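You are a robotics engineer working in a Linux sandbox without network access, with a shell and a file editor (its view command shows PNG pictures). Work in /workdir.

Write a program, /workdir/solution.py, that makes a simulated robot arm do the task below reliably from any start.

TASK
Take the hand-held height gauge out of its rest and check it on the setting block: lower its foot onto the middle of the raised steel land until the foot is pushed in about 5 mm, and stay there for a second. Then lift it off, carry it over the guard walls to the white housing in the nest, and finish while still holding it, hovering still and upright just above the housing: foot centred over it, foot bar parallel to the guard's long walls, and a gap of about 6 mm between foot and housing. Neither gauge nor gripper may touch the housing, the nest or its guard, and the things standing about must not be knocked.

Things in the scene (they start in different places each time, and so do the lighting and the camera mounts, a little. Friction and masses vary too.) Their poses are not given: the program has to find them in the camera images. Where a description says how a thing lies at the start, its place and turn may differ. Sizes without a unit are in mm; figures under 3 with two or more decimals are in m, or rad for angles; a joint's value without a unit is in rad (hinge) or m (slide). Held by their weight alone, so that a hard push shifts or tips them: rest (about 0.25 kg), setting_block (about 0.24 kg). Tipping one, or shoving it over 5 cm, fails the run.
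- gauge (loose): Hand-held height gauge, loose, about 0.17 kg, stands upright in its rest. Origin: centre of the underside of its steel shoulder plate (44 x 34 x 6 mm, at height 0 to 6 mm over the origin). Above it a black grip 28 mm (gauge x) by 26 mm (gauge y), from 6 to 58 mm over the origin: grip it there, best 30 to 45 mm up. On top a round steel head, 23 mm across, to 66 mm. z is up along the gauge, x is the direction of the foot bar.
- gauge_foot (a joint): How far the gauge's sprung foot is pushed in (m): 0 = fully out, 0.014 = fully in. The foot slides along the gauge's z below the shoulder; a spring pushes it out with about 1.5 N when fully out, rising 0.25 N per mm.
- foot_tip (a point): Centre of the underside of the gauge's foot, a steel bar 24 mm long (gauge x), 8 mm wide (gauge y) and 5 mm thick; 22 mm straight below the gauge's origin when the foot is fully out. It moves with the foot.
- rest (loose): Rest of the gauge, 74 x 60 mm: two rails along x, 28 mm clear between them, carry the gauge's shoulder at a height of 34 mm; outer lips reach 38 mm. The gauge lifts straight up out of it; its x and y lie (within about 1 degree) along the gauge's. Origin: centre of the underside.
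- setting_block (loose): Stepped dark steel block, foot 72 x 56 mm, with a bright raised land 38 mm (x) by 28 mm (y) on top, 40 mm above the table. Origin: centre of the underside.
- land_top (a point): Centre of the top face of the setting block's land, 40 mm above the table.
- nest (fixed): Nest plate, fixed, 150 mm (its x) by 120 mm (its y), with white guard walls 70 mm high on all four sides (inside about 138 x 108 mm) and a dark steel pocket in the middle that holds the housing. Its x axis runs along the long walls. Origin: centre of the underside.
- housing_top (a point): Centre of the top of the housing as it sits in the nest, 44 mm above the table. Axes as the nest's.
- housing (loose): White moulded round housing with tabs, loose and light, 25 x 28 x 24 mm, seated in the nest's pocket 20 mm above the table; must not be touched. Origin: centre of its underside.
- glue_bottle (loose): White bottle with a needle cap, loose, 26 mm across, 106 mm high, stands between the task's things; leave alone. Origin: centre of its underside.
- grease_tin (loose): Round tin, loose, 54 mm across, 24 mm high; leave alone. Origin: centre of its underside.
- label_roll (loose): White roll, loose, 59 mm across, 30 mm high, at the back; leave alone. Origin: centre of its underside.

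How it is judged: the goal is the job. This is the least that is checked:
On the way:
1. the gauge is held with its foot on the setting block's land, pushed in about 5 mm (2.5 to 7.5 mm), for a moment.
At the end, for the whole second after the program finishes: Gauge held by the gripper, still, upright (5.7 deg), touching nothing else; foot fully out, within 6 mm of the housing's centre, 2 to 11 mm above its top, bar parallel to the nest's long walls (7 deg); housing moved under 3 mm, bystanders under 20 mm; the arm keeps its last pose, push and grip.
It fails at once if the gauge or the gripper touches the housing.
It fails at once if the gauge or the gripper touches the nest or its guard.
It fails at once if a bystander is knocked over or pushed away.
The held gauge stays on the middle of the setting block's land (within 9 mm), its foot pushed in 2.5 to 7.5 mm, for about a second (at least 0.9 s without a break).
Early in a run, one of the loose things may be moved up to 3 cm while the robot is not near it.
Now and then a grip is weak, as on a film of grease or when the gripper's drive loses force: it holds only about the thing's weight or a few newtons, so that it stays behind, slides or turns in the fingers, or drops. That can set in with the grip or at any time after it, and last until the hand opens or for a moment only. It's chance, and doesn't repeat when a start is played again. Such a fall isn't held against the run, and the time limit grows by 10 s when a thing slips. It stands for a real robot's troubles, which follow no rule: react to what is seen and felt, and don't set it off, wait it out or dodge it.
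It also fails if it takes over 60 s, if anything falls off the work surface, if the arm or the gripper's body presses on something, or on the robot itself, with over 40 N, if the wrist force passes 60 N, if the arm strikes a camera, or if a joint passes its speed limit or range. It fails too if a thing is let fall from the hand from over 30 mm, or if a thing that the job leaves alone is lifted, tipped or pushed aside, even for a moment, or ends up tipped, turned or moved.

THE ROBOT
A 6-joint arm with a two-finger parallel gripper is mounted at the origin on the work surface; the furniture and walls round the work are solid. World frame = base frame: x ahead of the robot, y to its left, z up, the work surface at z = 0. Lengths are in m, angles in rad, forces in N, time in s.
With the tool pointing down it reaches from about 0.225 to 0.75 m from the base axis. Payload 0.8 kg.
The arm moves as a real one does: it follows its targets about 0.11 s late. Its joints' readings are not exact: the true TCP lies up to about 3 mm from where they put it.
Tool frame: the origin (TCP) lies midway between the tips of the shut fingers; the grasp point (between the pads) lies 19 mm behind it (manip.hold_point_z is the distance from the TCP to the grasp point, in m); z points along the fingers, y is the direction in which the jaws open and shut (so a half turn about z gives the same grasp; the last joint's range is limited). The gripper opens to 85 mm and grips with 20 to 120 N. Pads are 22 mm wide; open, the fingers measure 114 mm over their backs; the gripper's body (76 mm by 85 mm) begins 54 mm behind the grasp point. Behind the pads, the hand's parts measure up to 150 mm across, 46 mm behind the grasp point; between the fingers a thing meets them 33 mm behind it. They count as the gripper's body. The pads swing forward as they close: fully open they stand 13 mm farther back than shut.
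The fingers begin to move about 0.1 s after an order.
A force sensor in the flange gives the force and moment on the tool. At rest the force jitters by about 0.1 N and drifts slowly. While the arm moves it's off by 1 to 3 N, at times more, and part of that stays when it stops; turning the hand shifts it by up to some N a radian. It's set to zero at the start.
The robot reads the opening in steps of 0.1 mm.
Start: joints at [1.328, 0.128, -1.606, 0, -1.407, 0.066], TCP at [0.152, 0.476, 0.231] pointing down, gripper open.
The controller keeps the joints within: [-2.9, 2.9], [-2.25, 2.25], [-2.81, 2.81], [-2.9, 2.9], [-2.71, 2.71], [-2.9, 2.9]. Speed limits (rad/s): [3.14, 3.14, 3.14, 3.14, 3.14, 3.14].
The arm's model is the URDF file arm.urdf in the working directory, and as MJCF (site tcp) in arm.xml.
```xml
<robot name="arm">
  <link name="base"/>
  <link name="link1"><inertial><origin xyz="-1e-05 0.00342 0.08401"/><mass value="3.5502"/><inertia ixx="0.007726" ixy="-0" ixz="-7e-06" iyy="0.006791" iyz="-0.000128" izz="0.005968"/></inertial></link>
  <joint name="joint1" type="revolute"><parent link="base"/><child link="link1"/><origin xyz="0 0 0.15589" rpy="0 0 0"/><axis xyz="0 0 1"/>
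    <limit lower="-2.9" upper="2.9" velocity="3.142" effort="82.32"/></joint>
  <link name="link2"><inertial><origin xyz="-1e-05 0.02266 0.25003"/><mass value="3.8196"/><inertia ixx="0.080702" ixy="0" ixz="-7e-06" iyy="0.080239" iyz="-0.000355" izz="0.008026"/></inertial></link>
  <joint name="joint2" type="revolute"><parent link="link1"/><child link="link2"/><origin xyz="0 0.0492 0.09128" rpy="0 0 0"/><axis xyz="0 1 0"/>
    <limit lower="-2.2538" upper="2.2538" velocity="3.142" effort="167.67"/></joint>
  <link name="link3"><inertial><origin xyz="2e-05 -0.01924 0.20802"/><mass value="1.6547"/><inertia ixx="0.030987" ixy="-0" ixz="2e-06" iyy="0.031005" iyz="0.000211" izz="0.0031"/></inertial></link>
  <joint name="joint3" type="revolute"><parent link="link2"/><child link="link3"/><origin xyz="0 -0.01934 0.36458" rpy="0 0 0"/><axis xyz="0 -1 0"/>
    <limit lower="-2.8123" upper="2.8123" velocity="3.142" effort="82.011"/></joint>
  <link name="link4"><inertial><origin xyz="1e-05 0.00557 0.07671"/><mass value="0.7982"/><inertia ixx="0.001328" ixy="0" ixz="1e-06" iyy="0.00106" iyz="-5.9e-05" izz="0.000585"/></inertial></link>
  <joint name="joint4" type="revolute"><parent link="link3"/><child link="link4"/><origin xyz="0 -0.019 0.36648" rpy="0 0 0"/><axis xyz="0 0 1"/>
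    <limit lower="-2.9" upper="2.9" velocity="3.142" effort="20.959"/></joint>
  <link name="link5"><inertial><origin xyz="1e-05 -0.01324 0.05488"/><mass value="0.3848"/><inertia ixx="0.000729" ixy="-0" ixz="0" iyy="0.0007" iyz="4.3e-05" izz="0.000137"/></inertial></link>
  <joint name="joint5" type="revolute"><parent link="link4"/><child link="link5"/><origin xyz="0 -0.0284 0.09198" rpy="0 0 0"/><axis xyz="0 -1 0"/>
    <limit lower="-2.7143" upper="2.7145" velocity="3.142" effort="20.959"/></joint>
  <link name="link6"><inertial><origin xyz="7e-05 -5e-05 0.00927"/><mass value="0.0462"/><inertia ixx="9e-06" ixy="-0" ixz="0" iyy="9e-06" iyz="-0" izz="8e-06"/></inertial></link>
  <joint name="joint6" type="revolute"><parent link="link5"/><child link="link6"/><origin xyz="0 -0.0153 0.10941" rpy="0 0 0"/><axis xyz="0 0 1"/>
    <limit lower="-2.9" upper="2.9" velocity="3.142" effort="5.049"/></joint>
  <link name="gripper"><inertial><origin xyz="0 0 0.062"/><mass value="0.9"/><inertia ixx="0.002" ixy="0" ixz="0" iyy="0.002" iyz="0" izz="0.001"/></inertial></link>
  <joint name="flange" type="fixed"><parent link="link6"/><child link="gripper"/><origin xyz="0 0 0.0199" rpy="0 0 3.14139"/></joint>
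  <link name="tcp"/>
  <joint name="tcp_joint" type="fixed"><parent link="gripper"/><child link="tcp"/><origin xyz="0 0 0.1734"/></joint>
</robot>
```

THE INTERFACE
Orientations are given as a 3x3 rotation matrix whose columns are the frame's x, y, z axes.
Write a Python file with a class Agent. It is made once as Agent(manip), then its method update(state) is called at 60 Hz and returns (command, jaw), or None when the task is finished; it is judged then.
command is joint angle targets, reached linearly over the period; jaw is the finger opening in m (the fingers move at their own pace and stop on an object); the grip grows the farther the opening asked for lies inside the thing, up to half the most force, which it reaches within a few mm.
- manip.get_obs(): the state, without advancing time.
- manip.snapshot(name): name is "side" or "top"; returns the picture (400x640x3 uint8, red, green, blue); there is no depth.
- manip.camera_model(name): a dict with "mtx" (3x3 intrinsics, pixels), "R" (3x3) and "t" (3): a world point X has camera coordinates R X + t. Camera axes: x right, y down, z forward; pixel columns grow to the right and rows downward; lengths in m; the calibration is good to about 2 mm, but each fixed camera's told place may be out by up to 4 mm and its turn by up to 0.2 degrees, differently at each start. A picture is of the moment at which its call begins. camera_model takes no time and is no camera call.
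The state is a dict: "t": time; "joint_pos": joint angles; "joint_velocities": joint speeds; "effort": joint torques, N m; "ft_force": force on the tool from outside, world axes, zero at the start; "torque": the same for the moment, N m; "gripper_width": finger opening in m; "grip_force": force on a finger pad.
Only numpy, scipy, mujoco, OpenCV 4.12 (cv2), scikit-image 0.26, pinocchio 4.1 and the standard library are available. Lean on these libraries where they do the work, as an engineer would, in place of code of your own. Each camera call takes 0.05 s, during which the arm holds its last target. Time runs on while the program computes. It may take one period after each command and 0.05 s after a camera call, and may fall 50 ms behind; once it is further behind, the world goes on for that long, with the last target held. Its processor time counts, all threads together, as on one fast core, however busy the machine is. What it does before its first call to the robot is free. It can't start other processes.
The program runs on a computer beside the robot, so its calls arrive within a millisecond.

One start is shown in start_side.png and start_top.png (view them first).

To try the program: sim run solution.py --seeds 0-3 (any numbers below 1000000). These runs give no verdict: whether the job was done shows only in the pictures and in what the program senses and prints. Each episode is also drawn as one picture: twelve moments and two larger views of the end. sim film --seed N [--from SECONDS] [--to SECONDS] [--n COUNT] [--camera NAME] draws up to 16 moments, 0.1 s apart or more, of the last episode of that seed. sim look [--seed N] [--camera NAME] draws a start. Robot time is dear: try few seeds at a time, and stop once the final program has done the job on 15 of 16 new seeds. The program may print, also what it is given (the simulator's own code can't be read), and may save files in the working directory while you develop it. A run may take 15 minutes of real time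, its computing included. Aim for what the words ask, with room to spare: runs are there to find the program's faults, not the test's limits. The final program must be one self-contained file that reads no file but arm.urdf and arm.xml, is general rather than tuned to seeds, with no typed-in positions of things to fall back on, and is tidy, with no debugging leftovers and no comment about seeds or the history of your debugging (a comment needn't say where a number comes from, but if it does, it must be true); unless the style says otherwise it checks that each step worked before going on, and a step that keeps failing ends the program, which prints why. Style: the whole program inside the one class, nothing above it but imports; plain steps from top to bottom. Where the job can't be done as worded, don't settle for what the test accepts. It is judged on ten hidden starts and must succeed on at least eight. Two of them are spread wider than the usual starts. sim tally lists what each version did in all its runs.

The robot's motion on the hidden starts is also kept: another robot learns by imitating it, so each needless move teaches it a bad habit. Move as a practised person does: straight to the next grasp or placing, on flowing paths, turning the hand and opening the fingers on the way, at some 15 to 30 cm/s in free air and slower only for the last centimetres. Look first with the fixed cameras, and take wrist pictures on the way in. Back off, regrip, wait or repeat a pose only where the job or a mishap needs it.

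View /workdir/start_side.png

View /workdir/start_top.png

```bash
cd /workdir; ls -la; cat arm.xml; sim --help; nproc
```

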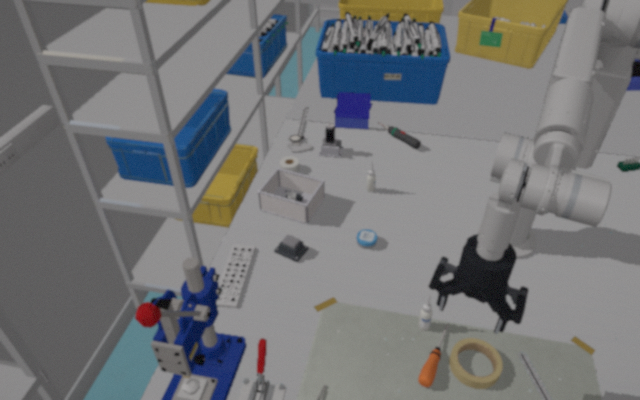

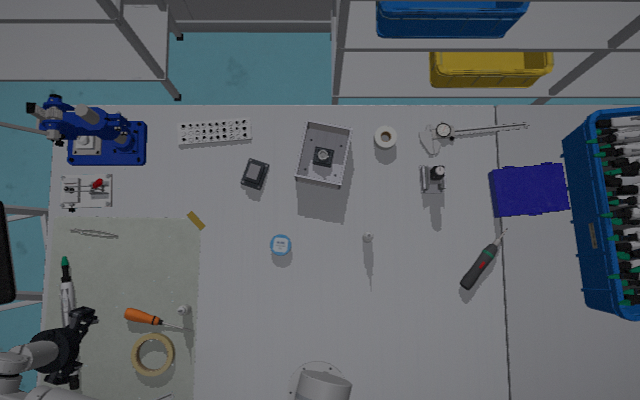

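```text
total 716
drwxr-xr-x  3 agent agent   4096 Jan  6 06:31 .
drwxr-xr-x 23 root  root    4096 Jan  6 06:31 ..
-rw-r--r--  1 agent agent   3029 Jan  1  1970 arm.urdf
-rw-r--r--  1 agent agent   2066 Jan  1  1970 arm.xml
drwxr-xr-x  2 agent agent   4096 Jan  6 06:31 pics
-rw-r--r--  1 agent agent 359868 Jan  1  1970 start_side.png
-rw-r--r--  1 agent agent 348813 Jan  1  1970 start_top.png
<mujoco model="arm">
  <compiler angle="radian" eulerseq="XYZ"/>
  <worldbody>
    <body name="link1" pos="0 0 0.15589" euler="0 0 0">
      <joint name="joint1" axis="0 0 1" range="-2.9 2.9" armature="1.72"/>
      <inertial pos="-1e-05 0.00342 0.08401" mass="3.5502" fullinertia="0.007726 0.006791 0.005968 -0 -7e-06 -0.000128"/>
      <body name="link2" pos="0 0.0492 0.09128" euler="0 0 0">
        <joint name="joint2" axis="0 1 0" range="-2.2538 2.2538" armature="4.19"/>
        <inertial pos="-1e-05 0.02266 0.25003" mass="3.8196" fullinertia="0.080702 0.080239 0.008026 0 -7e-06 -0.000355"/>
        <body name="link3" pos="0 -0.01934 0.36458" euler="0 0 0">
          <joint name="joint3" axis="0 -1 0" range="-2.8123 2.8123" armature="1.53"/>
          <inertial pos="2e-05 -0.01924 0.20802" mass="1.6547" fullinertia="0.030987 0.031005 0.0031 -0 2e-06 0.000211"/>
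          <body name="link4" pos="0 -0.019 0.36648" euler="0 0 0">
            <joint name="joint4" axis="0 0 1" range="-2.9 2.9" armature="0.281"/>
            <inertial pos="1e-05 0.00557 0.07671" mass="0.7982" fullinertia="0.001328 0.00106 0.000585 0 1e-06 -5.9e-05"/>
            <body name="link5" pos="0 -0.0284 0.09198" euler="0 0 0">
              <joint name="joint5" axis="0 -1 0" range="-2.7143 2.7145" armature="0.278"/>
              <inertial pos="1e-05 -0.01324 0.05488" mass="0.3848" fullinertia="0.000729 0.0007 0.000137 -0 0 4.3e-05"/>
              <body name="link6" pos="0 -0.0153 0.10941" euler="0 0 0">
                <joint name="joint6" axis="0 0 1" range="-2.9 2.9" armature="0.0121"/>
                <inertial pos="7e-05 -5e-05 0.00927" mass="0.0462" fullinertia="9e-06 9e-06 8e-06 -0 0 -0"/>
                <body name="gripper" pos="0 0 0.0199" euler="0 0 3.14139">
                  <inertial pos="0 0 0.062" mass="0.9" diaginertia="0.002 0.002 0.001"/>
                  <site name="tcp" pos="0 0 0.1734"/>
                </body>
              </body>
            </body>
          </body>
        </body>
      </body>
    </body>
  </worldbody>
</mujoco>usage: sim [-h] {run,look,film,tally} ...

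positional arguments:
  {run,look,film,tally}

options:
  -h, --help            show this help message and exit
4
```

```bash
cd /workdir; sim run --help; sim look --help; sim film --help; ls pics; python3 -c "import sys; print(sys.version)"; python3 -c "
import cv2
for n,(x0,y0,x1,y1) in dict(top=(220,100,480,280),side=(240,100,420,280)).items():
    im=cv2.imread(f'start_{n}.png')[y0:y1,x0:x1]
    cv2.imwrite(f'z_{n}.png',cv2.resize(im,None,fx=5,fy=5,interpolation=cv2.INTER_CUBIC))
"; pip list 2>/dev/null
```

View /workdir/z_top.png

View /workdir/z_side.png

```text
usage: sim run [-h] [--seeds SEEDS] [--film] program

positional arguments:
  program

options:
  -h, --help     show this help message and exit
  --seeds SEEDS
  --film
usage: sim look [-h] [--seed SEED] [--camera CAMERA]

options:
  -h, --help       show this help message and exit
  --seed SEED
  --camera CAMERA
usage: sim film [-h] [--seed SEED] [--from START] [--to STOP] [--n N]
                [--camera CAMERA]

options:
  -h, --help       show this help message and exit
  --seed SEED
  --from START
  --to STOP
  --n N
  --camera CAMERA
3.13.15 (main, Aug  5 2026, 12:25:43) [GCC 15.3.0]
```

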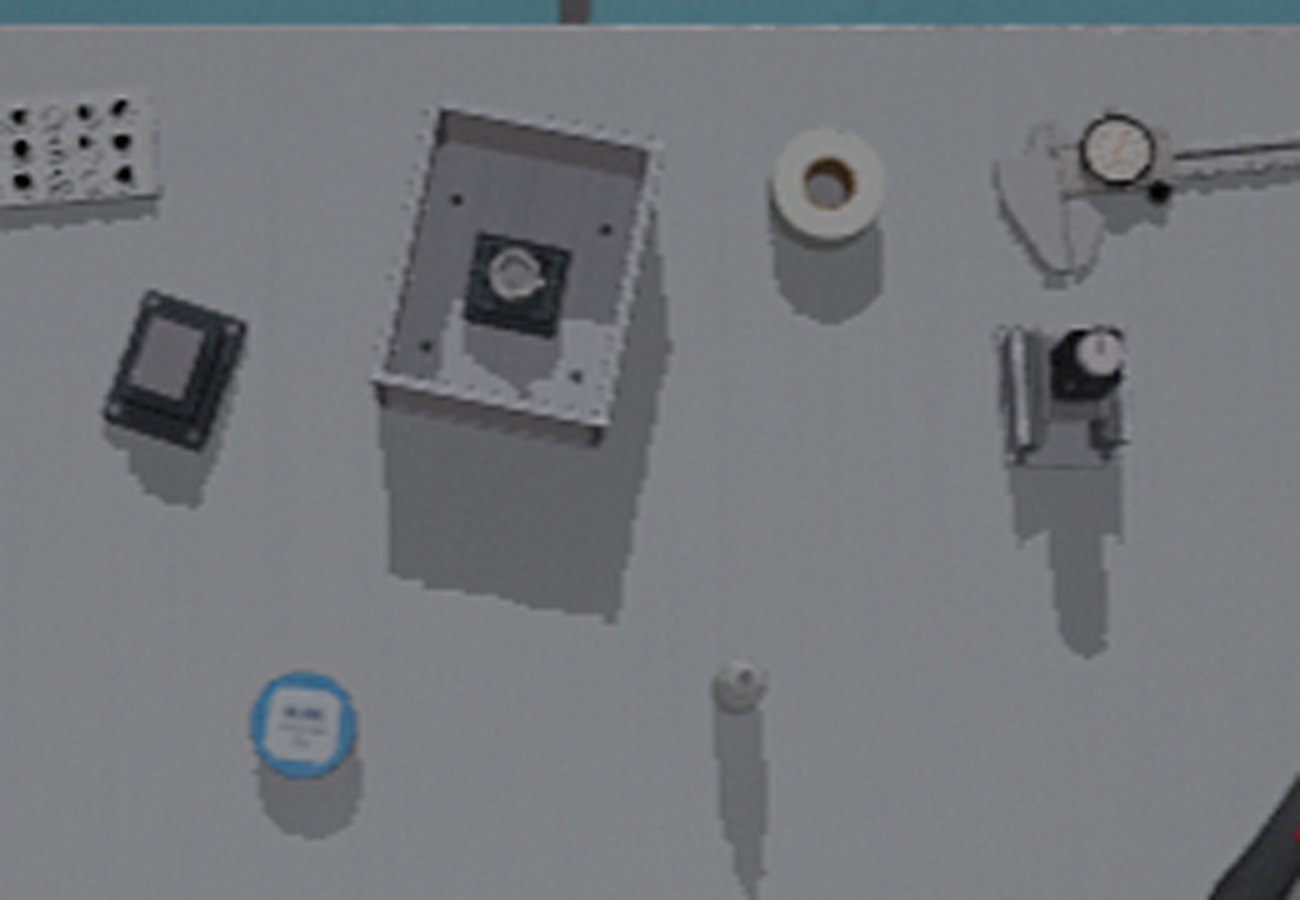

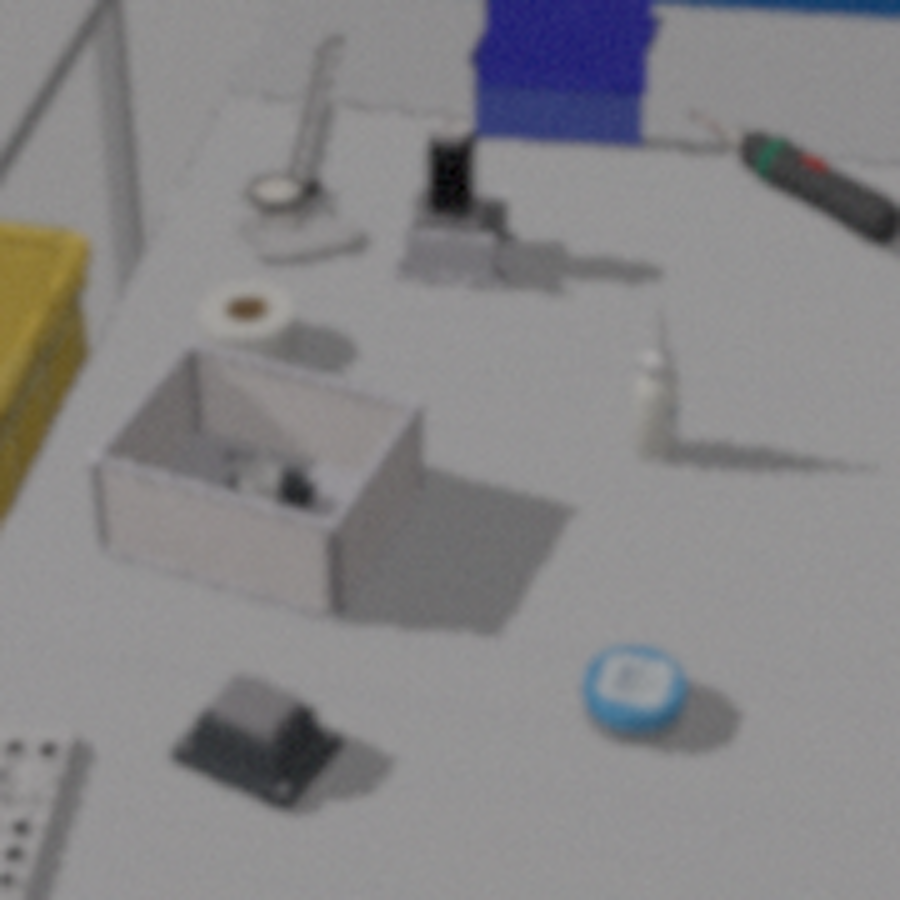

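```bash
cd /workdir; mkdir -p data; time sim look --seed 1; sim look --seed 2 --camera top; ls pics
cat > probe.py <<'E'
import numpy as np, pickle, os, time
class Agent:
    def __init__(s,m):
        s.m=m
        o=m.get_obs(); print(o); print([a for a in dir(m) if not a.startswith('_')], m.hold_point_z)
        d={}
        for n in ('top','side'):
            d[n]=[m.snapshot(n) for i in range(2)]; d[n+'_cam']=m.camera_model(n); print(d[n+'_cam'])
        k=len(os.listdir('data'))
        pickle.dump(d,open(f'data/probe_{time.time():.3f}.pkl','wb'))
    def update(s,st): return None
E
time sim run probe.py --seeds 0-1; ls data pics
```

```text
picture: /workdir/pics/look_1.png
picture: /workdir/pics/look_2.png
look_1.png
look_2.png
seed 0: ran (1.5 s)
  peaks (forces smoothed over 0.04 s; joint_speed as a share of its limit): {'wrist_N': 0.02, 'joint_speed': 0.0}
  printed:
    {'t': 0.0, 'joint_pos': array([ 1.32769680e+00,  1.28227960e-01, -1.60641975e+00,  1.39788888e-04,
           -1.40699078e+00,  6.58915291e-02]), 'joint_velocities': array([ 0.00088461, -0.00035459, -0.00180668, -0.00075033,  0.0002087 ,
            0.00037789]), 'effort': array([ 2.94693658e-02, -1.76340133e+01,  1.38870387e+01, -5.49192599e-01,
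           -1.36802002e-02,  1.45025859e-02]), 'ft_force': array([0., 0., 0.]), 'torque': array([-2.87080981e-05, -4.03932112e-04,  2.44342735e-04]), 'grip_force': 0.0, 'gripper_width': 0.08540400000000001}
    ['MotionError', 'camera_model', 'get_obs', 'hold_point_z', 'snapshot'] 0.0187
    {'mtx': array([[536.03400447,   0.        , 323.06190777],
           [  0.        , 536.03400447, 203.38327678],
           [  0.        ,   0.        ,   1.        ]]), 'R': array([[ 0.00405262, -0.9999893 ,  0.00223068],
           [-0.98956346, -0.00433166, -0.1440326 ],
           [ 0.14404072, -0.00162369, -0.98957043]]), 't': array([0.01145897, 0.48681398, 1.30232433])}
    {'mtx': array([[489.22164416,   0.        , 325.19626453],
           [  0.        , 489.22164416, 197.71728145],
           [  0.        ,   0.        ,   1.        ]]), 'R': array([[-0.98674192, -0.1618751 , -0.01169802],
           [-0.09195556,  0.61701358, -0.78156152],
           [ 0.13373319, -0.77012381, -0.62371848]]), 't': array([0.45675352, 0.09927822, 1.29244911])}
seed 1: ran (1.5 s)
  peaks (forces smoothed over 0.04 s; joint_speed as a share of its limit): {'wrist_N': 0.02, 'joint_speed': 0.0}
  printed:
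    {'t': 0.0, 'joint_pos': array([ 1.32770068e+00,  1.28231513e-01, -1.60642516e+00,  1.35930028e-04,
           -1.40698968e+00,  6.59017833e-02]), 'joint_velocities': array([-0.00020548,  0.00041385, -0.00157418, -0.00015987,  0.00324209,
            0.00175334]), 'effort': array([  0.03730905, -17.68141979,  13.90493156,  -0.54382376,
             0.02626908,   0.03370767]), 'ft_force': array([0., 0., 0.]), 'torque': array([0.0046818 , 0.00312102, 0.00176415]), 'grip_force': 0.0, 'gripper_width': 0.08540400000000001}
    ['MotionError', 'camera_model', 'get_obs', 'hold_point_z', 'snapshot'] 0.0187
    {'mtx': array([[536.03400447,   0.        , 323.06190777],
           [  0.        , 536.03400447, 203.38327678],
           [  0.        ,   0.        ,   1.        ]]), 'R': array([[-0.0192594 , -0.99979855,  0.00565168],
           [-0.9926505 ,  0.01844561, -0.11960242],
           [ 0.11947408, -0.00791361, -0.99280578]]), 't': array([0.0022799 , 0.45626618, 1.31081001])}
    {'mtx': array([[489.22164416,   0.        , 325.19626453],
           [  0.        , 489.22164416, 197.71728145],
           [  0.        ,   0.        ,   1.        ]]), 'R': array([[-0.98938858, -0.1451352 , -0.00678298],
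           [-0.08712938,  0.63002661, -0.77167023],
           [ 0.11626997, -0.76289072, -0.63598667]]), 't': array([0.45451995, 0.09195226, 1.31760927])}
2 run
data:
probe_1799217163.709.pkl
probe_1799217164.136.pkl

pics:
look_1.png
look_2.png

real	0m6.074s
user	0m0.042s
sys	0m0.004s

real	0m6.546s
user	0m0.049s
sys	0m0.009s
```

```bash
cd /workdir; for s in $(seq 0 23); do sim look --seed $s --camera top >/dev/null; done; python3 -c "
import cv2
print(cv2.imread('pics/look_1.png').shape)"; sim tally
```

View /workdir/pics/look_2.png

```text
(400, 640, 3)
version 1, probe.py: 2 runs, on seeds 0-1; peak wrist force 0 N, highest fall 0 mm, largest shift of a thing to be left alone 0 mm
The program as it stands hasn't run.
```

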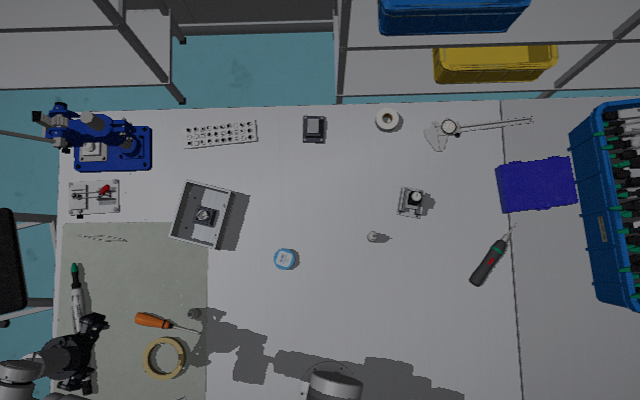

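```bash
cd /workdir; python3 -c "
import cv2,numpy as np
for k in range(2):
  ims=[cv2.resize(cv2.imread(f'pics/look_{s}.png')[85:295,150:500],None,fx=1.7,fy=1.7,interpolation=cv2.INTER_CUBIC) for s in range(12*k,12*k+12)]
  cv2.imwrite(f'm{k}.png',np.vstack([np.hstack(ims[i*3:i*3+3]) for i in range(4)]))"
```

View /workdir/m0.png

View /workdir/m1.png

```text
[ WARN:0@0.010] global loadsave.cpp:275 findDecoder imread_('pics/look_0.png'): can't open/read file: check file path/integrity
Traceback (most recent call last):
  File "<string>", line 4, in <module>
    ims=[cv2.resize(cv2.imread(f'pics/look_{s}.png')[85:295,150:500],None,fx=1.7,fy=1.7,interpolation=cv2.INTER_CUBIC) for s in range(12*k,12*k+12)]
                    ~~~~~~~~~~~~~~~~~~~~~~~~~~~~~~~~^^^^^^^^^^^^^^^^
TypeError: 'NoneType' object is not subscriptable
```

```text
The path /workdir/m0.png does not exist. Please provide a valid path.
```

```text
The path /workdir/m1.png does not exist. Please provide a valid path.
```

```bash
cd /workdir; ls pics; sim look --seed 0 --camera top
```

```text
look_1.png
look_10.png
look_11.png
look_12.png
look_13.png
look_14.png
look_15.png
look_16.png
look_17.png
look_18.png
look_19.png
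look_2.png
look_20.png
look_21.png
look_22.png
look_23.png
look_24.png
look_25.png
look_26.png
look_3.png
look_4.png
look_5.png
look_6.png
look_7.png
look_8.png
look_9.png
picture: /workdir/pics/look_27.png
```

```bash
cd /workdir; mkdir -p looks; for s in $(seq 0 23); do cp pics/look_$((s+3)).png looks/top_$s.png; done; python3 -c "
import cv2,numpy as np
for k in range(2):
  ims=[cv2.resize(cv2.imread(f'looks/top_{s}.png')[85:295,150:500],None,fx=1.7,fy=1.7,interpolation=cv2.INTER_CUBIC) for s in range(12*k,12*k+12)]
  cv2.imwrite(f'm{k}.png',np.vstack([np.hstack(ims[i*3:i*3+3]) for i in range(4)]))"
```

View /workdir/m0.png

View /workdir/m1.png

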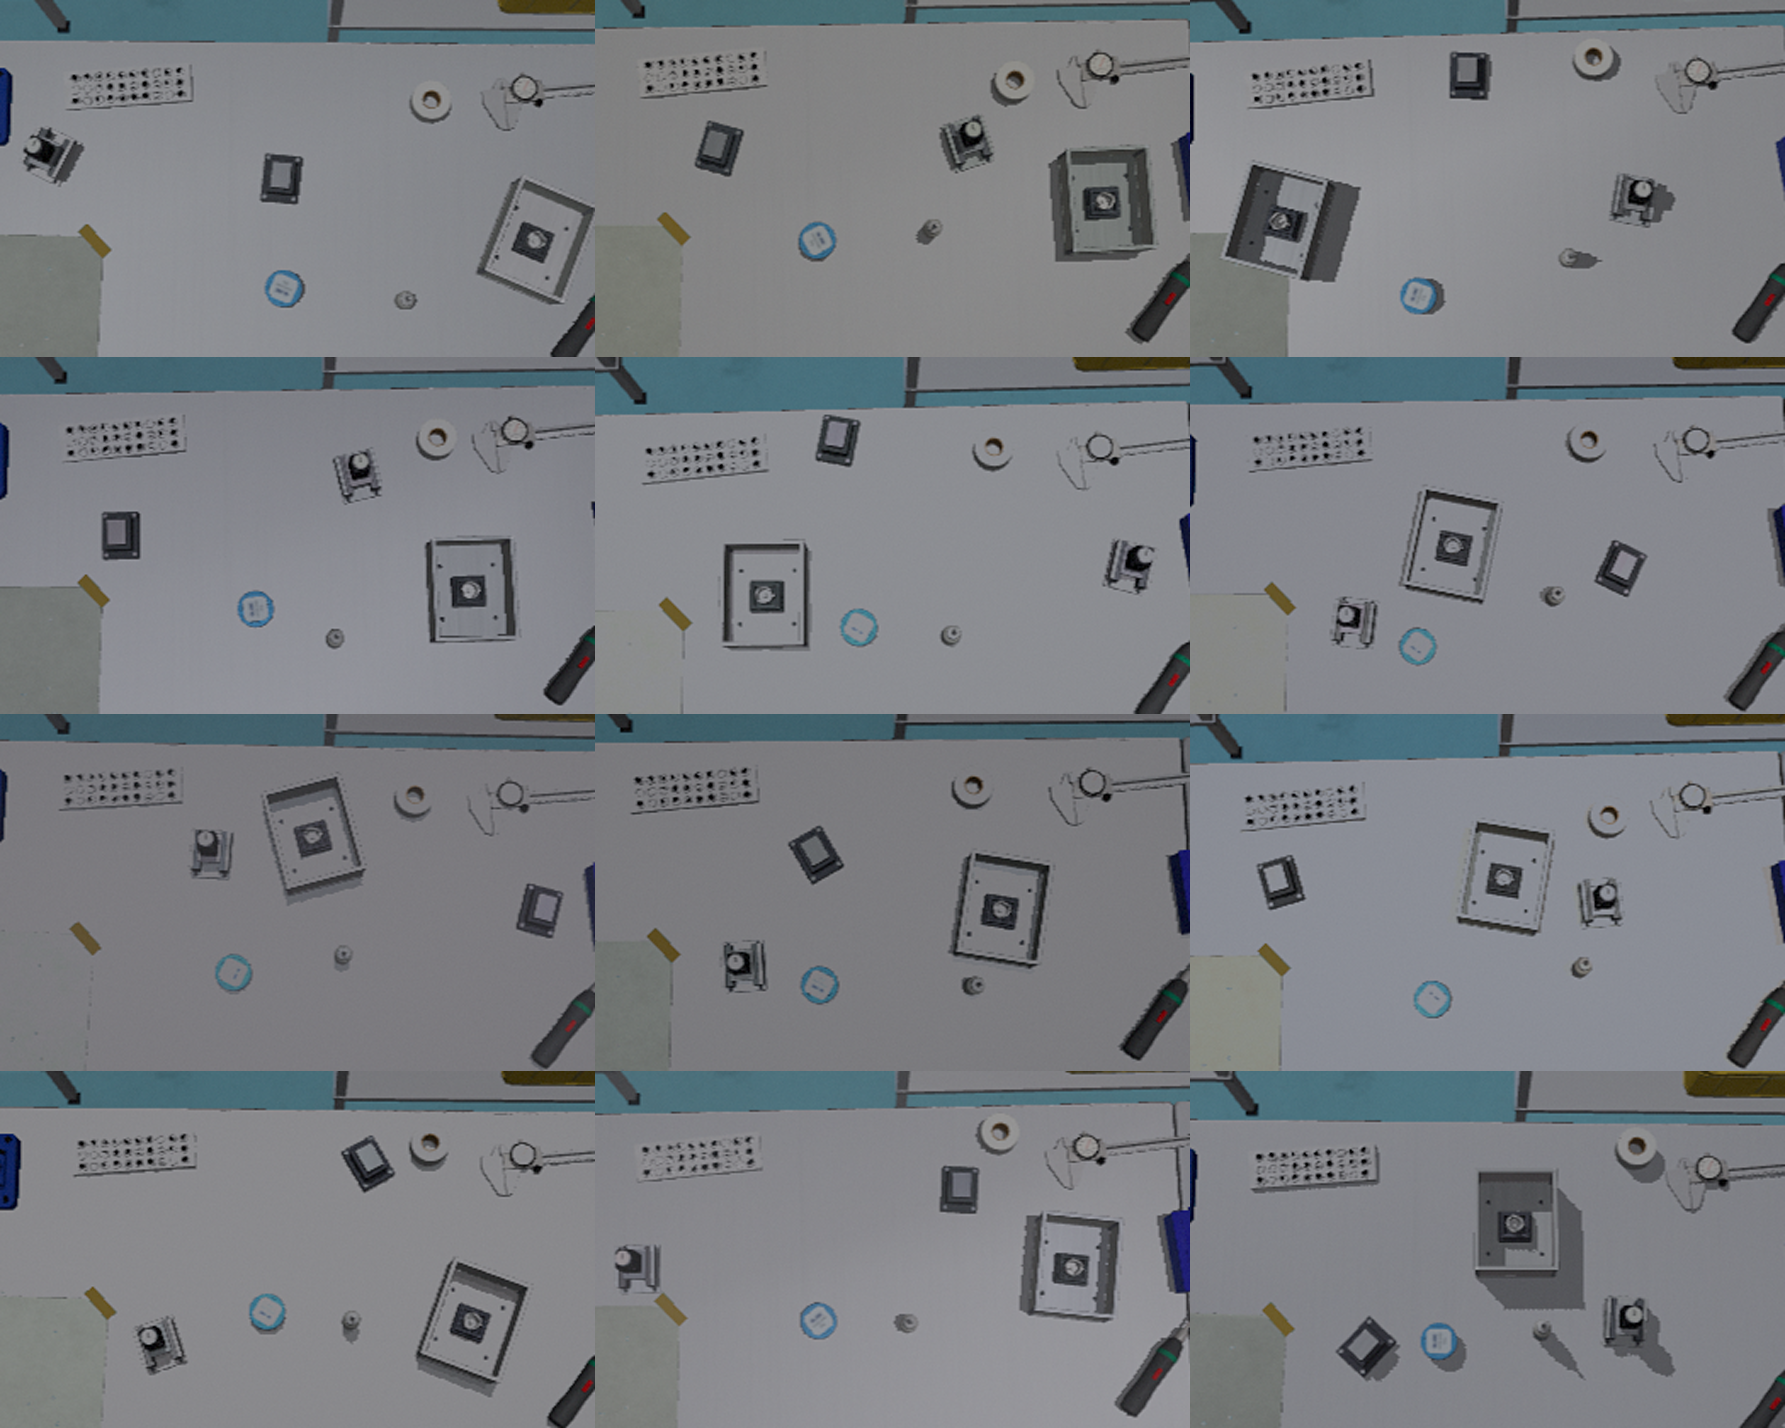

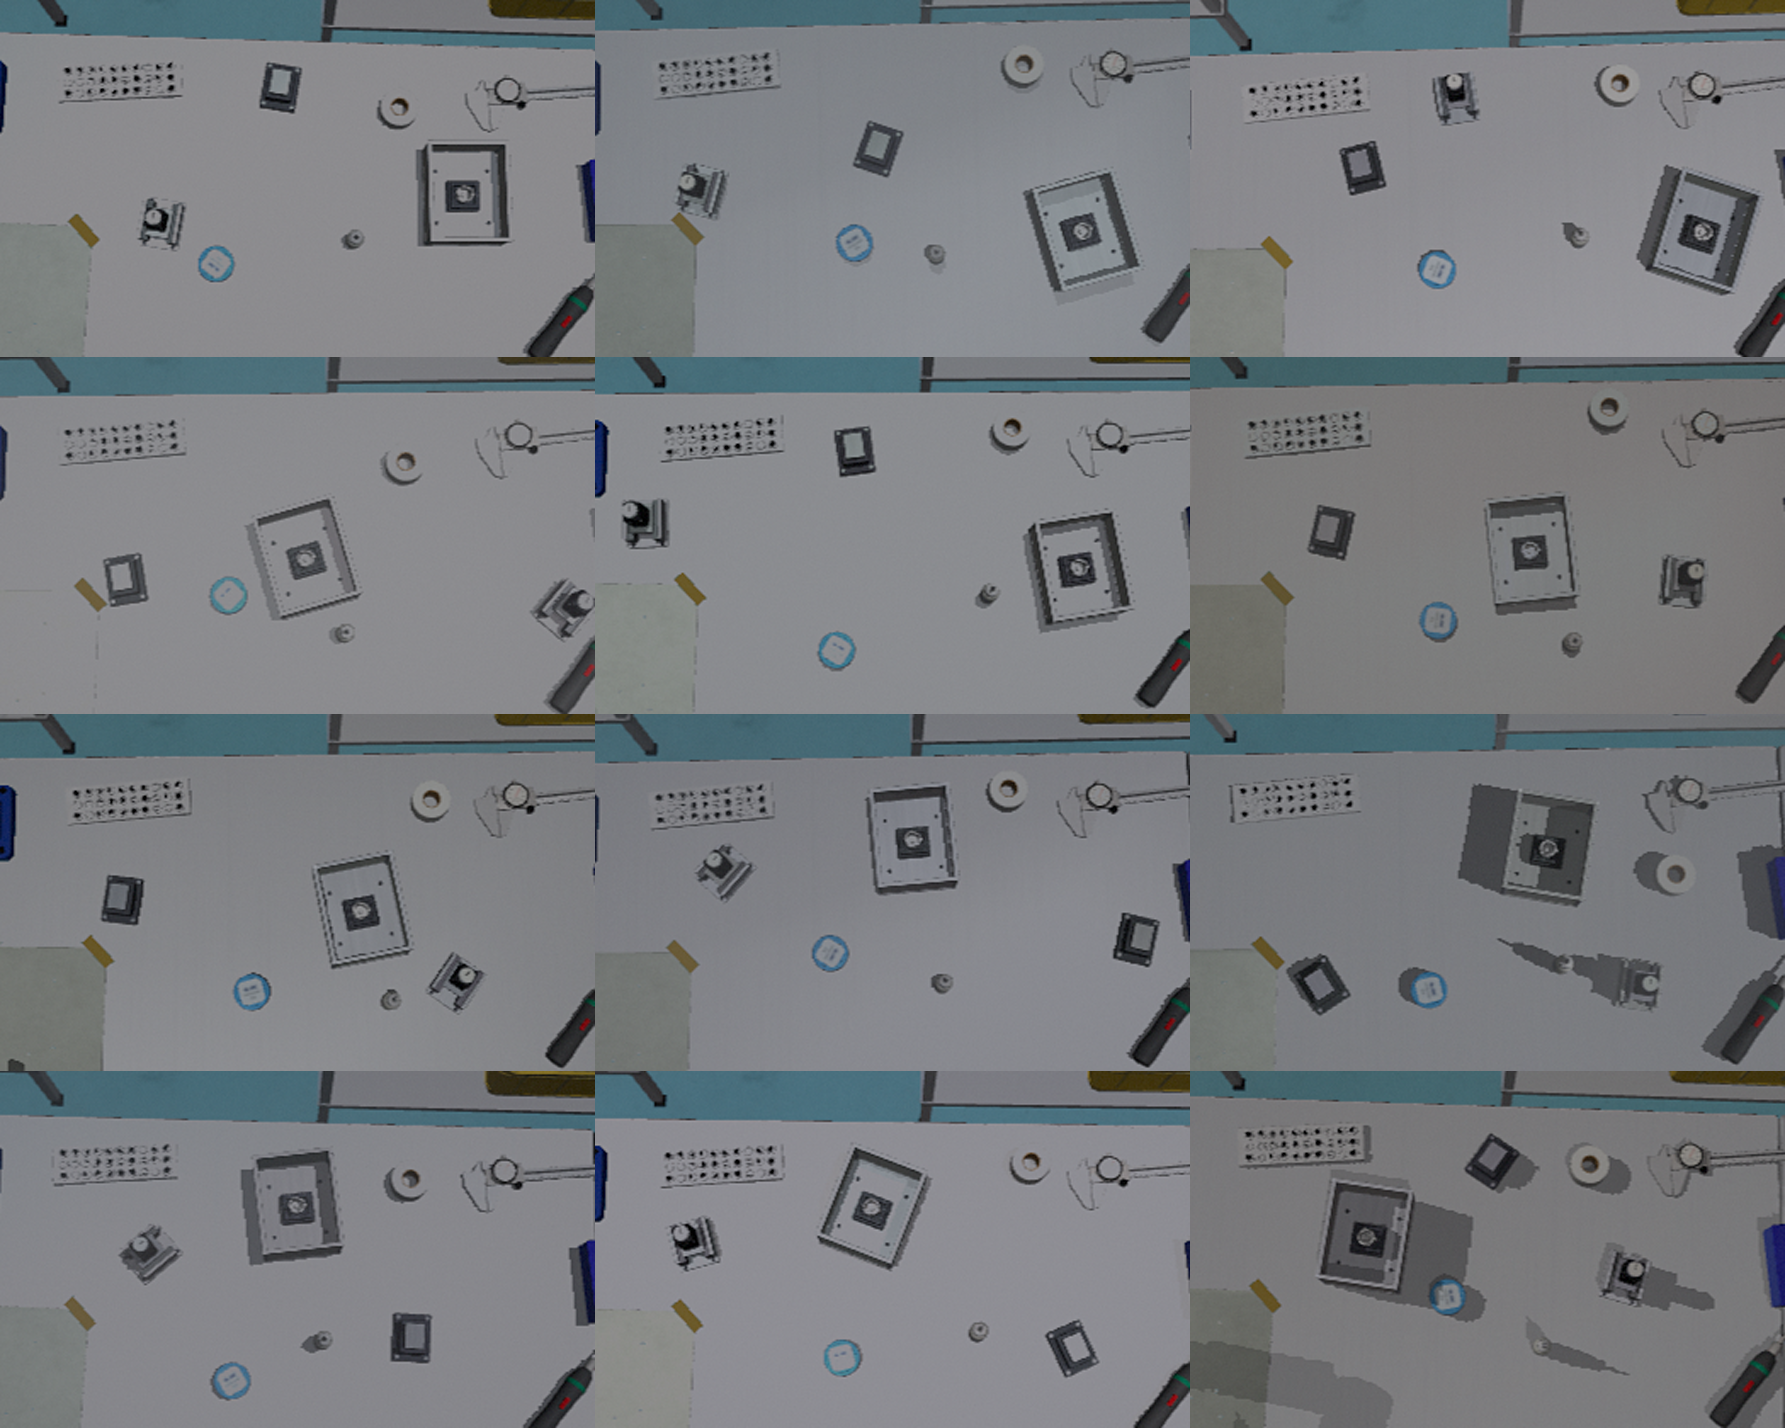

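```bash
cd /workdir; cat > probe.py <<'E'
import numpy as np, pickle, os, time
class Agent:
    def __init__(s,m):
        s.m=m; s.d={n+'_cam':m.camera_model(n) for n in ('top','side')}; s.d['top']=[]; s.d['side']=[m.snapshot('side')]; s.next=0; s.d['t']=[]
        s.q=m.get_obs()['joint_pos']
    def update(s,st):
        if st['t']>=s.next:
            s.next+=0.5; s.d['top'].append(s.m.snapshot('top')); s.d['t'].append(st['t'])
        if st['t']>7:
            s.d['side'].append(s.m.snapshot('side'))
            pickle.dump(s.d,open(f'data/still_{time.time():.3f}.pkl','wb'))
            import cv2
            g=[cv2.blur(i[90:300,140:520].astype(np.float32).mean(2),(3,3)) for i in s.d['top']]
            print([int((abs(a-b)>15).sum()) for a,b in zip(g,g[1:])], s.d['top_cam']['t'])
            return None
        return s.q,0.085
E
time sim run probe.py --seeds 2-9; ls pics | tail -20
```

```bash
cd /workdir; python3 -c "
import cv2,numpy as np
# gauge centres in montage coordinates
P={0:(50,155),1:(970,140),2:(1635,200),3:(360,470),4:(1130,565),5:(1355,620),6:(212,852),7:(745,965),8:(1600,902),9:(160,1342),10:(635,1268),11:(1625,1322),12:(162,222),13:(700,190),14:(1455,95),15:(565,605),16:(645,522),17:(1683,580),18:(457,982),19:(722,868),20:(1640,985),21:(148,1252),22:(695,1242),23:(1625,1275)}
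ims=[]
for s,(u,v) in P.items():
    u=int(u%595/1.7+150); v=int(v%357/1.7+85)
    im=cv2.imread(f'looks/top_{s}.png')[v-24:v+24,u-24:u+24]
    ims.append(cv2.resize(cv2.convertScaleAbs(im,alpha=1.4),None,fx=6,fy=6,interpolation=cv2.INTER_CUBIC))
cv2.imwrite('m0.png',np.vstack([np.hstack(ims[i*6:i*6+6]) for i in range(4)]))"
```

View /workdir/m0.png

```text
seed 2: ran (8.42 s)
  peaks (forces smoothed over 0.04 s; joint_speed as a share of its limit): {'wrist_N': 0.02, 'joint_speed': 0.0}
  printed:
    [0, 0, 0, 0, 0, 0, 0, 0, 0, 0, 0, 0, 0, 0] [0.01462292 0.47026845 1.33004917]
seed 3: ran (8.42 s)
  peaks (forces smoothed over 0.04 s; joint_speed as a share of its limit): {'wrist_N': 0.02, 'joint_speed': 0.0}
  printed:
    [0, 0, 0, 0, 0, 0, 0, 0, 0, 0, 0, 0, 0, 0] [0.0082399  0.46870141 1.32918057]
seed 4: ran (8.42 s)
  peaks (forces smoothed over 0.04 s; joint_speed as a share of its limit): {'wrist_N': 0.02, 'joint_speed': 0.0}
  printed:
    [0, 0, 0, 0, 0, 0, 0, 0, 0, 0, 0, 0, 0, 0] [0.00598458 0.4923895  1.29542338]
seed 5: ran (8.42 s)
  peaks (forces smoothed over 0.04 s; joint_speed as a share of its limit): {'wrist_N': 0.02, 'joint_speed': 0.0}
  printed:
    [0, 0, 0, 0, 0, 0, 0, 0, 0, 0, 0, 0, 0, 0] [0.00666018 0.47765895 1.32588349]
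seed 6: ran (8.42 s)
  peaks (forces smoothed over 0.04 s; joint_speed as a share of its limit): {'wrist_N': 0.02, 'joint_speed': 0.0}
  printed:
    [0, 0, 0, 0, 0, 0, 0, 0, 0, 0, 0, 0, 0, 0] [-0.01875077  0.465603    1.33138643]
seed 7: ran (8.42 s)
  peaks (forces smoothed over 0.04 s; joint_speed as a share of its limit): {'wrist_N': 0.02, 'joint_speed': 0.0}
  printed:
    [0, 0, 0, 0, 0, 0, 0, 0, 0, 0, 0, 0, 0, 0] [-0.01517505  0.46515824  1.30414367]
seed 8: ran (8.42 s)
  peaks (forces smoothed over 0.04 s; joint_speed as a share of its limit): {'wrist_N': 0.02, 'joint_speed': 0.0}
  printed:
    [0, 0, 0, 0, 0, 0, 0, 0, 0, 0, 0, 0, 0, 0] [0.00451985 0.47996606 1.31432346]
seed 9: ran (8.42 s)
  peaks (forces smoothed over 0.04 s; joint_speed as a share of its limit): {'wrist_N': 0.02, 'joint_speed': 0.0}
  printed:
    [0, 0, 0, 0, 0, 0, 0, 0, 0, 0, 0, 0, 0, 0] [0.01124799 0.47749669 1.32096074]
seed 2 drawn, picture: /workdir/pics/film_10_2.png
seed 3 drawn, picture: /workdir/pics/film_10_3.png
seed 4 drawn, picture: /workdir/pics/film_10_4.png
seed 5 drawn, picture: /workdir/pics/film_10_5.png
seed 6 drawn, picture: /workdir/pics/film_10_6.png
seed 7 drawn, picture: /workdir/pics/film_10_7.png
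seed 8 drawn, picture: /workdir/pics/film_10_8.png
seed 9 drawn, picture: /workdir/pics/film_10_9.png
8 run
look_16.png
look_17.png
look_18.png
look_19.png
look_2.png
look_20.png
look_21.png
look_22.png
look_23.png
look_24.png
look_25.png
look_26.png
look_27.png
look_3.png
look_4.png
look_5.png
look_6.png
look_7.png
look_8.png
look_9.png

real	1m38.740s
user	0m0.057s
sys	0m0.004s
```

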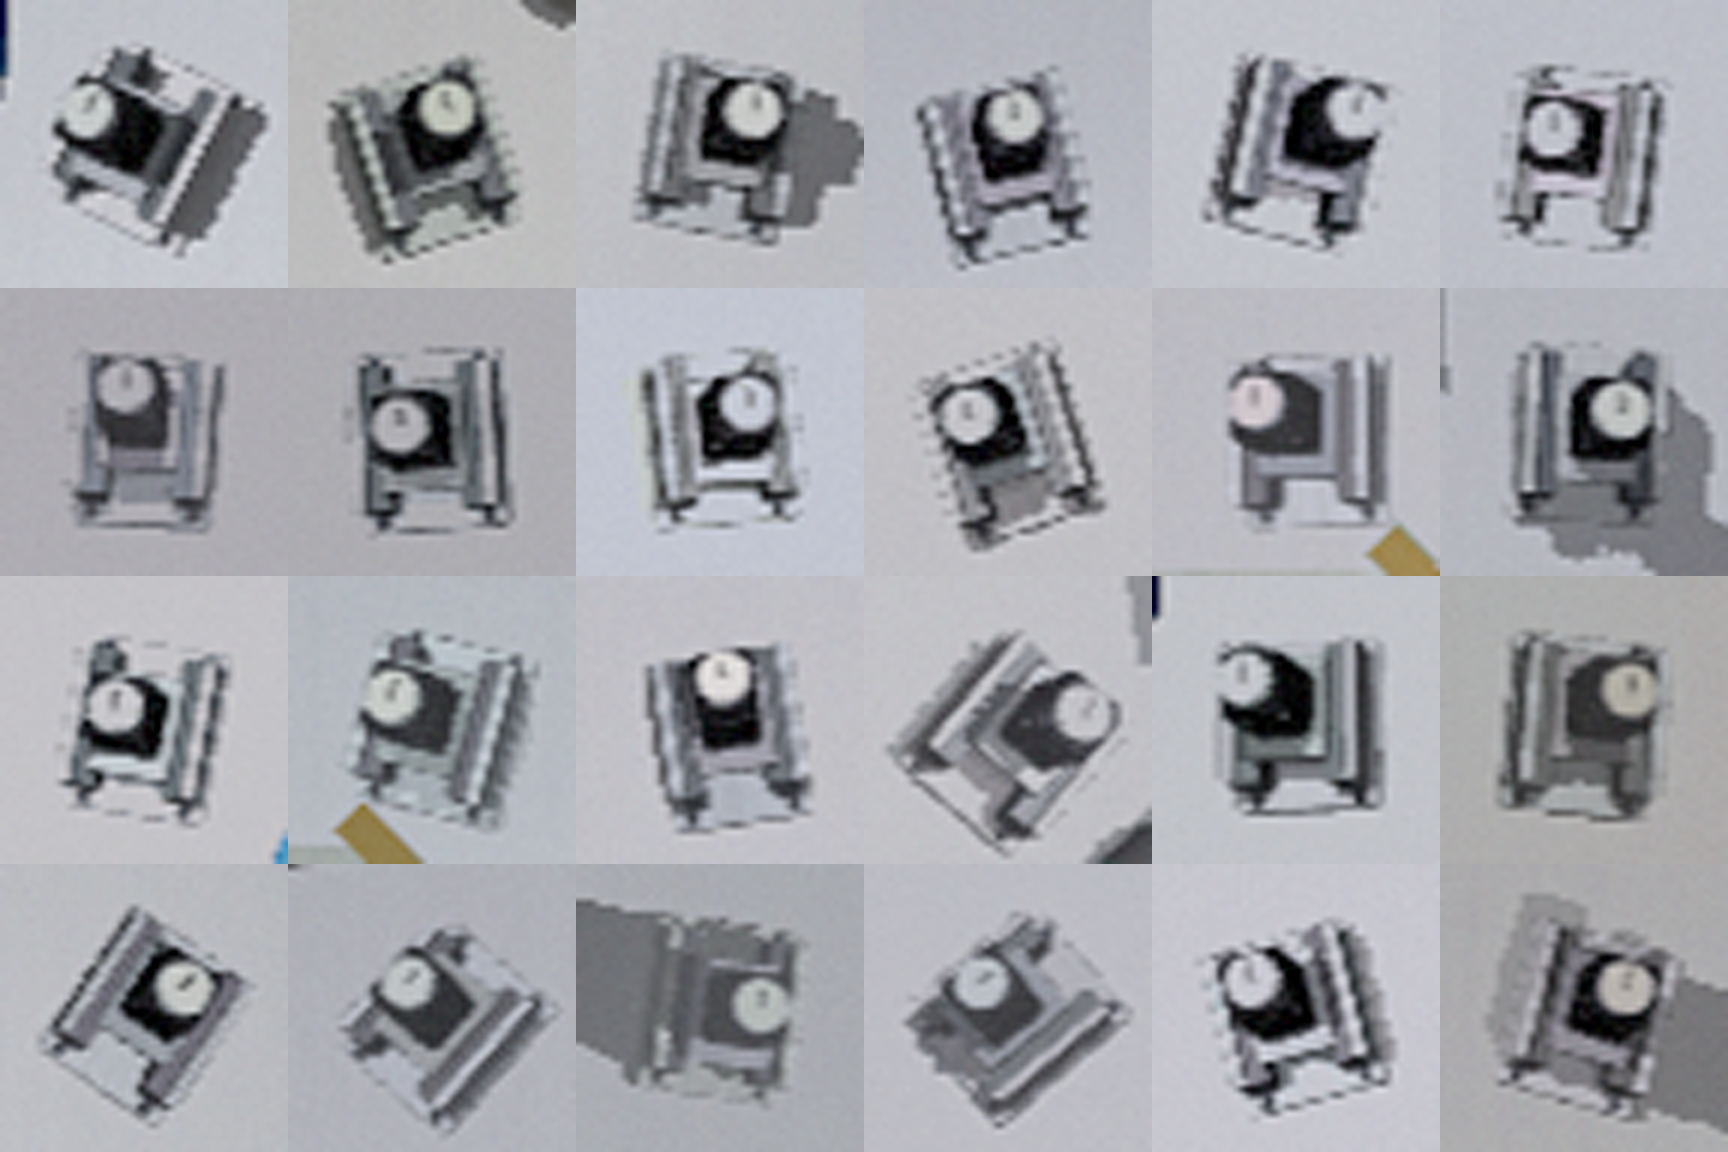

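View /workdir/pics/film_10_2.png

```bash
cd /workdir; sim look --seed 2 --camera help; sim look --seed 2;  sim tally
```

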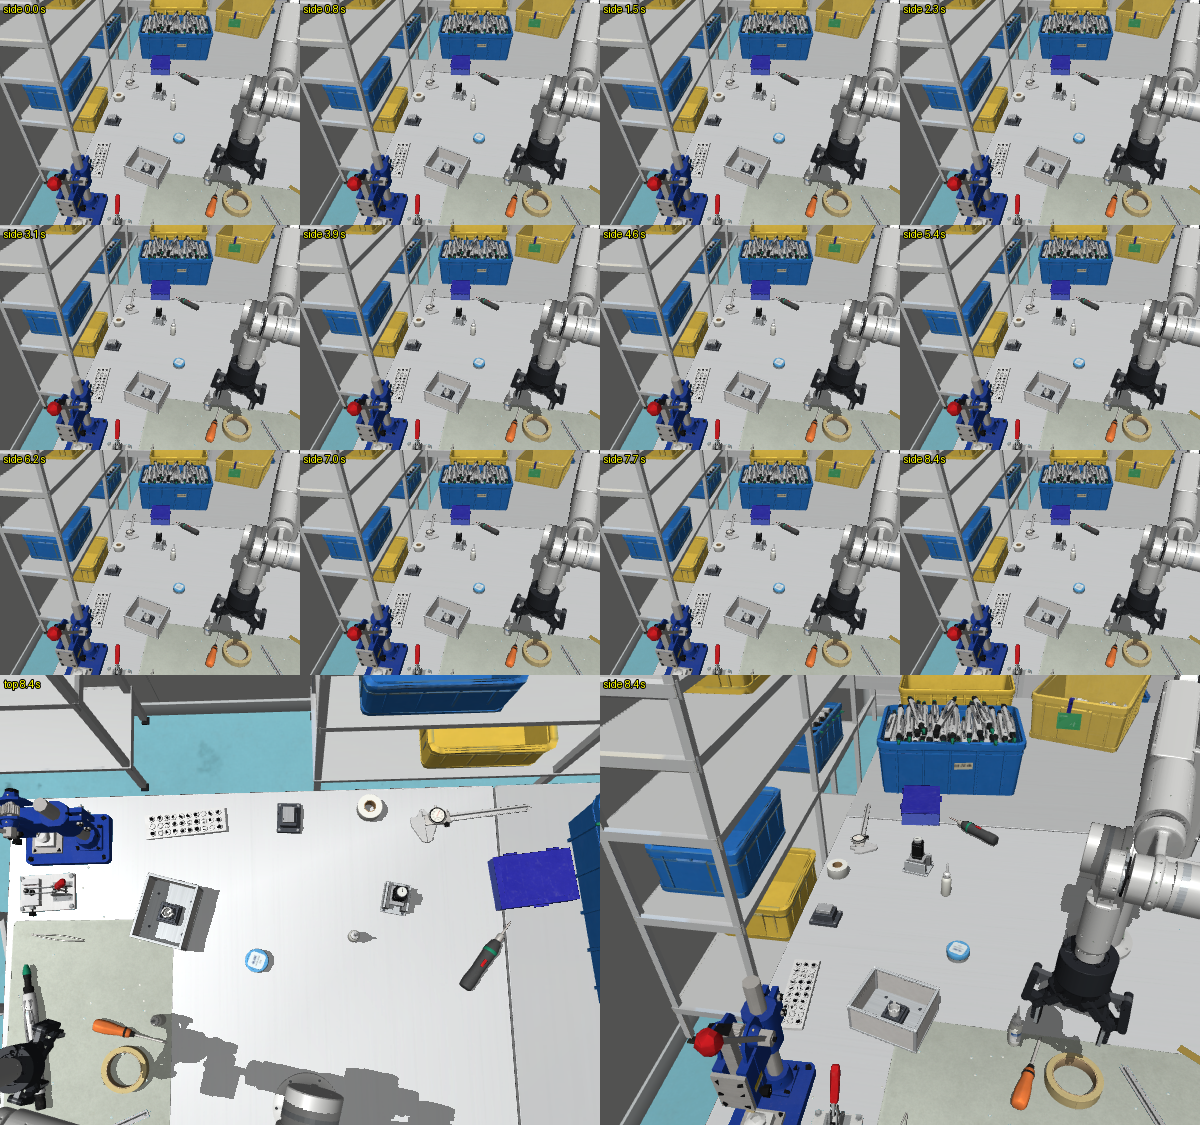

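```text
picture: /workdir/pics/look_29.png
version 1, probe.py: 2 runs, on seeds 0-1; peak wrist force 0 N, highest fall 0 mm, largest shift of a thing to be left alone 0 mm
version 2, probe.py: 8 runs, on seeds 2-9; peak wrist force 0 N, highest fall 0 mm, largest shift of a thing to be left alone 0 mm
The program as it stands hasn't run.
refused: cameras: side, top
```

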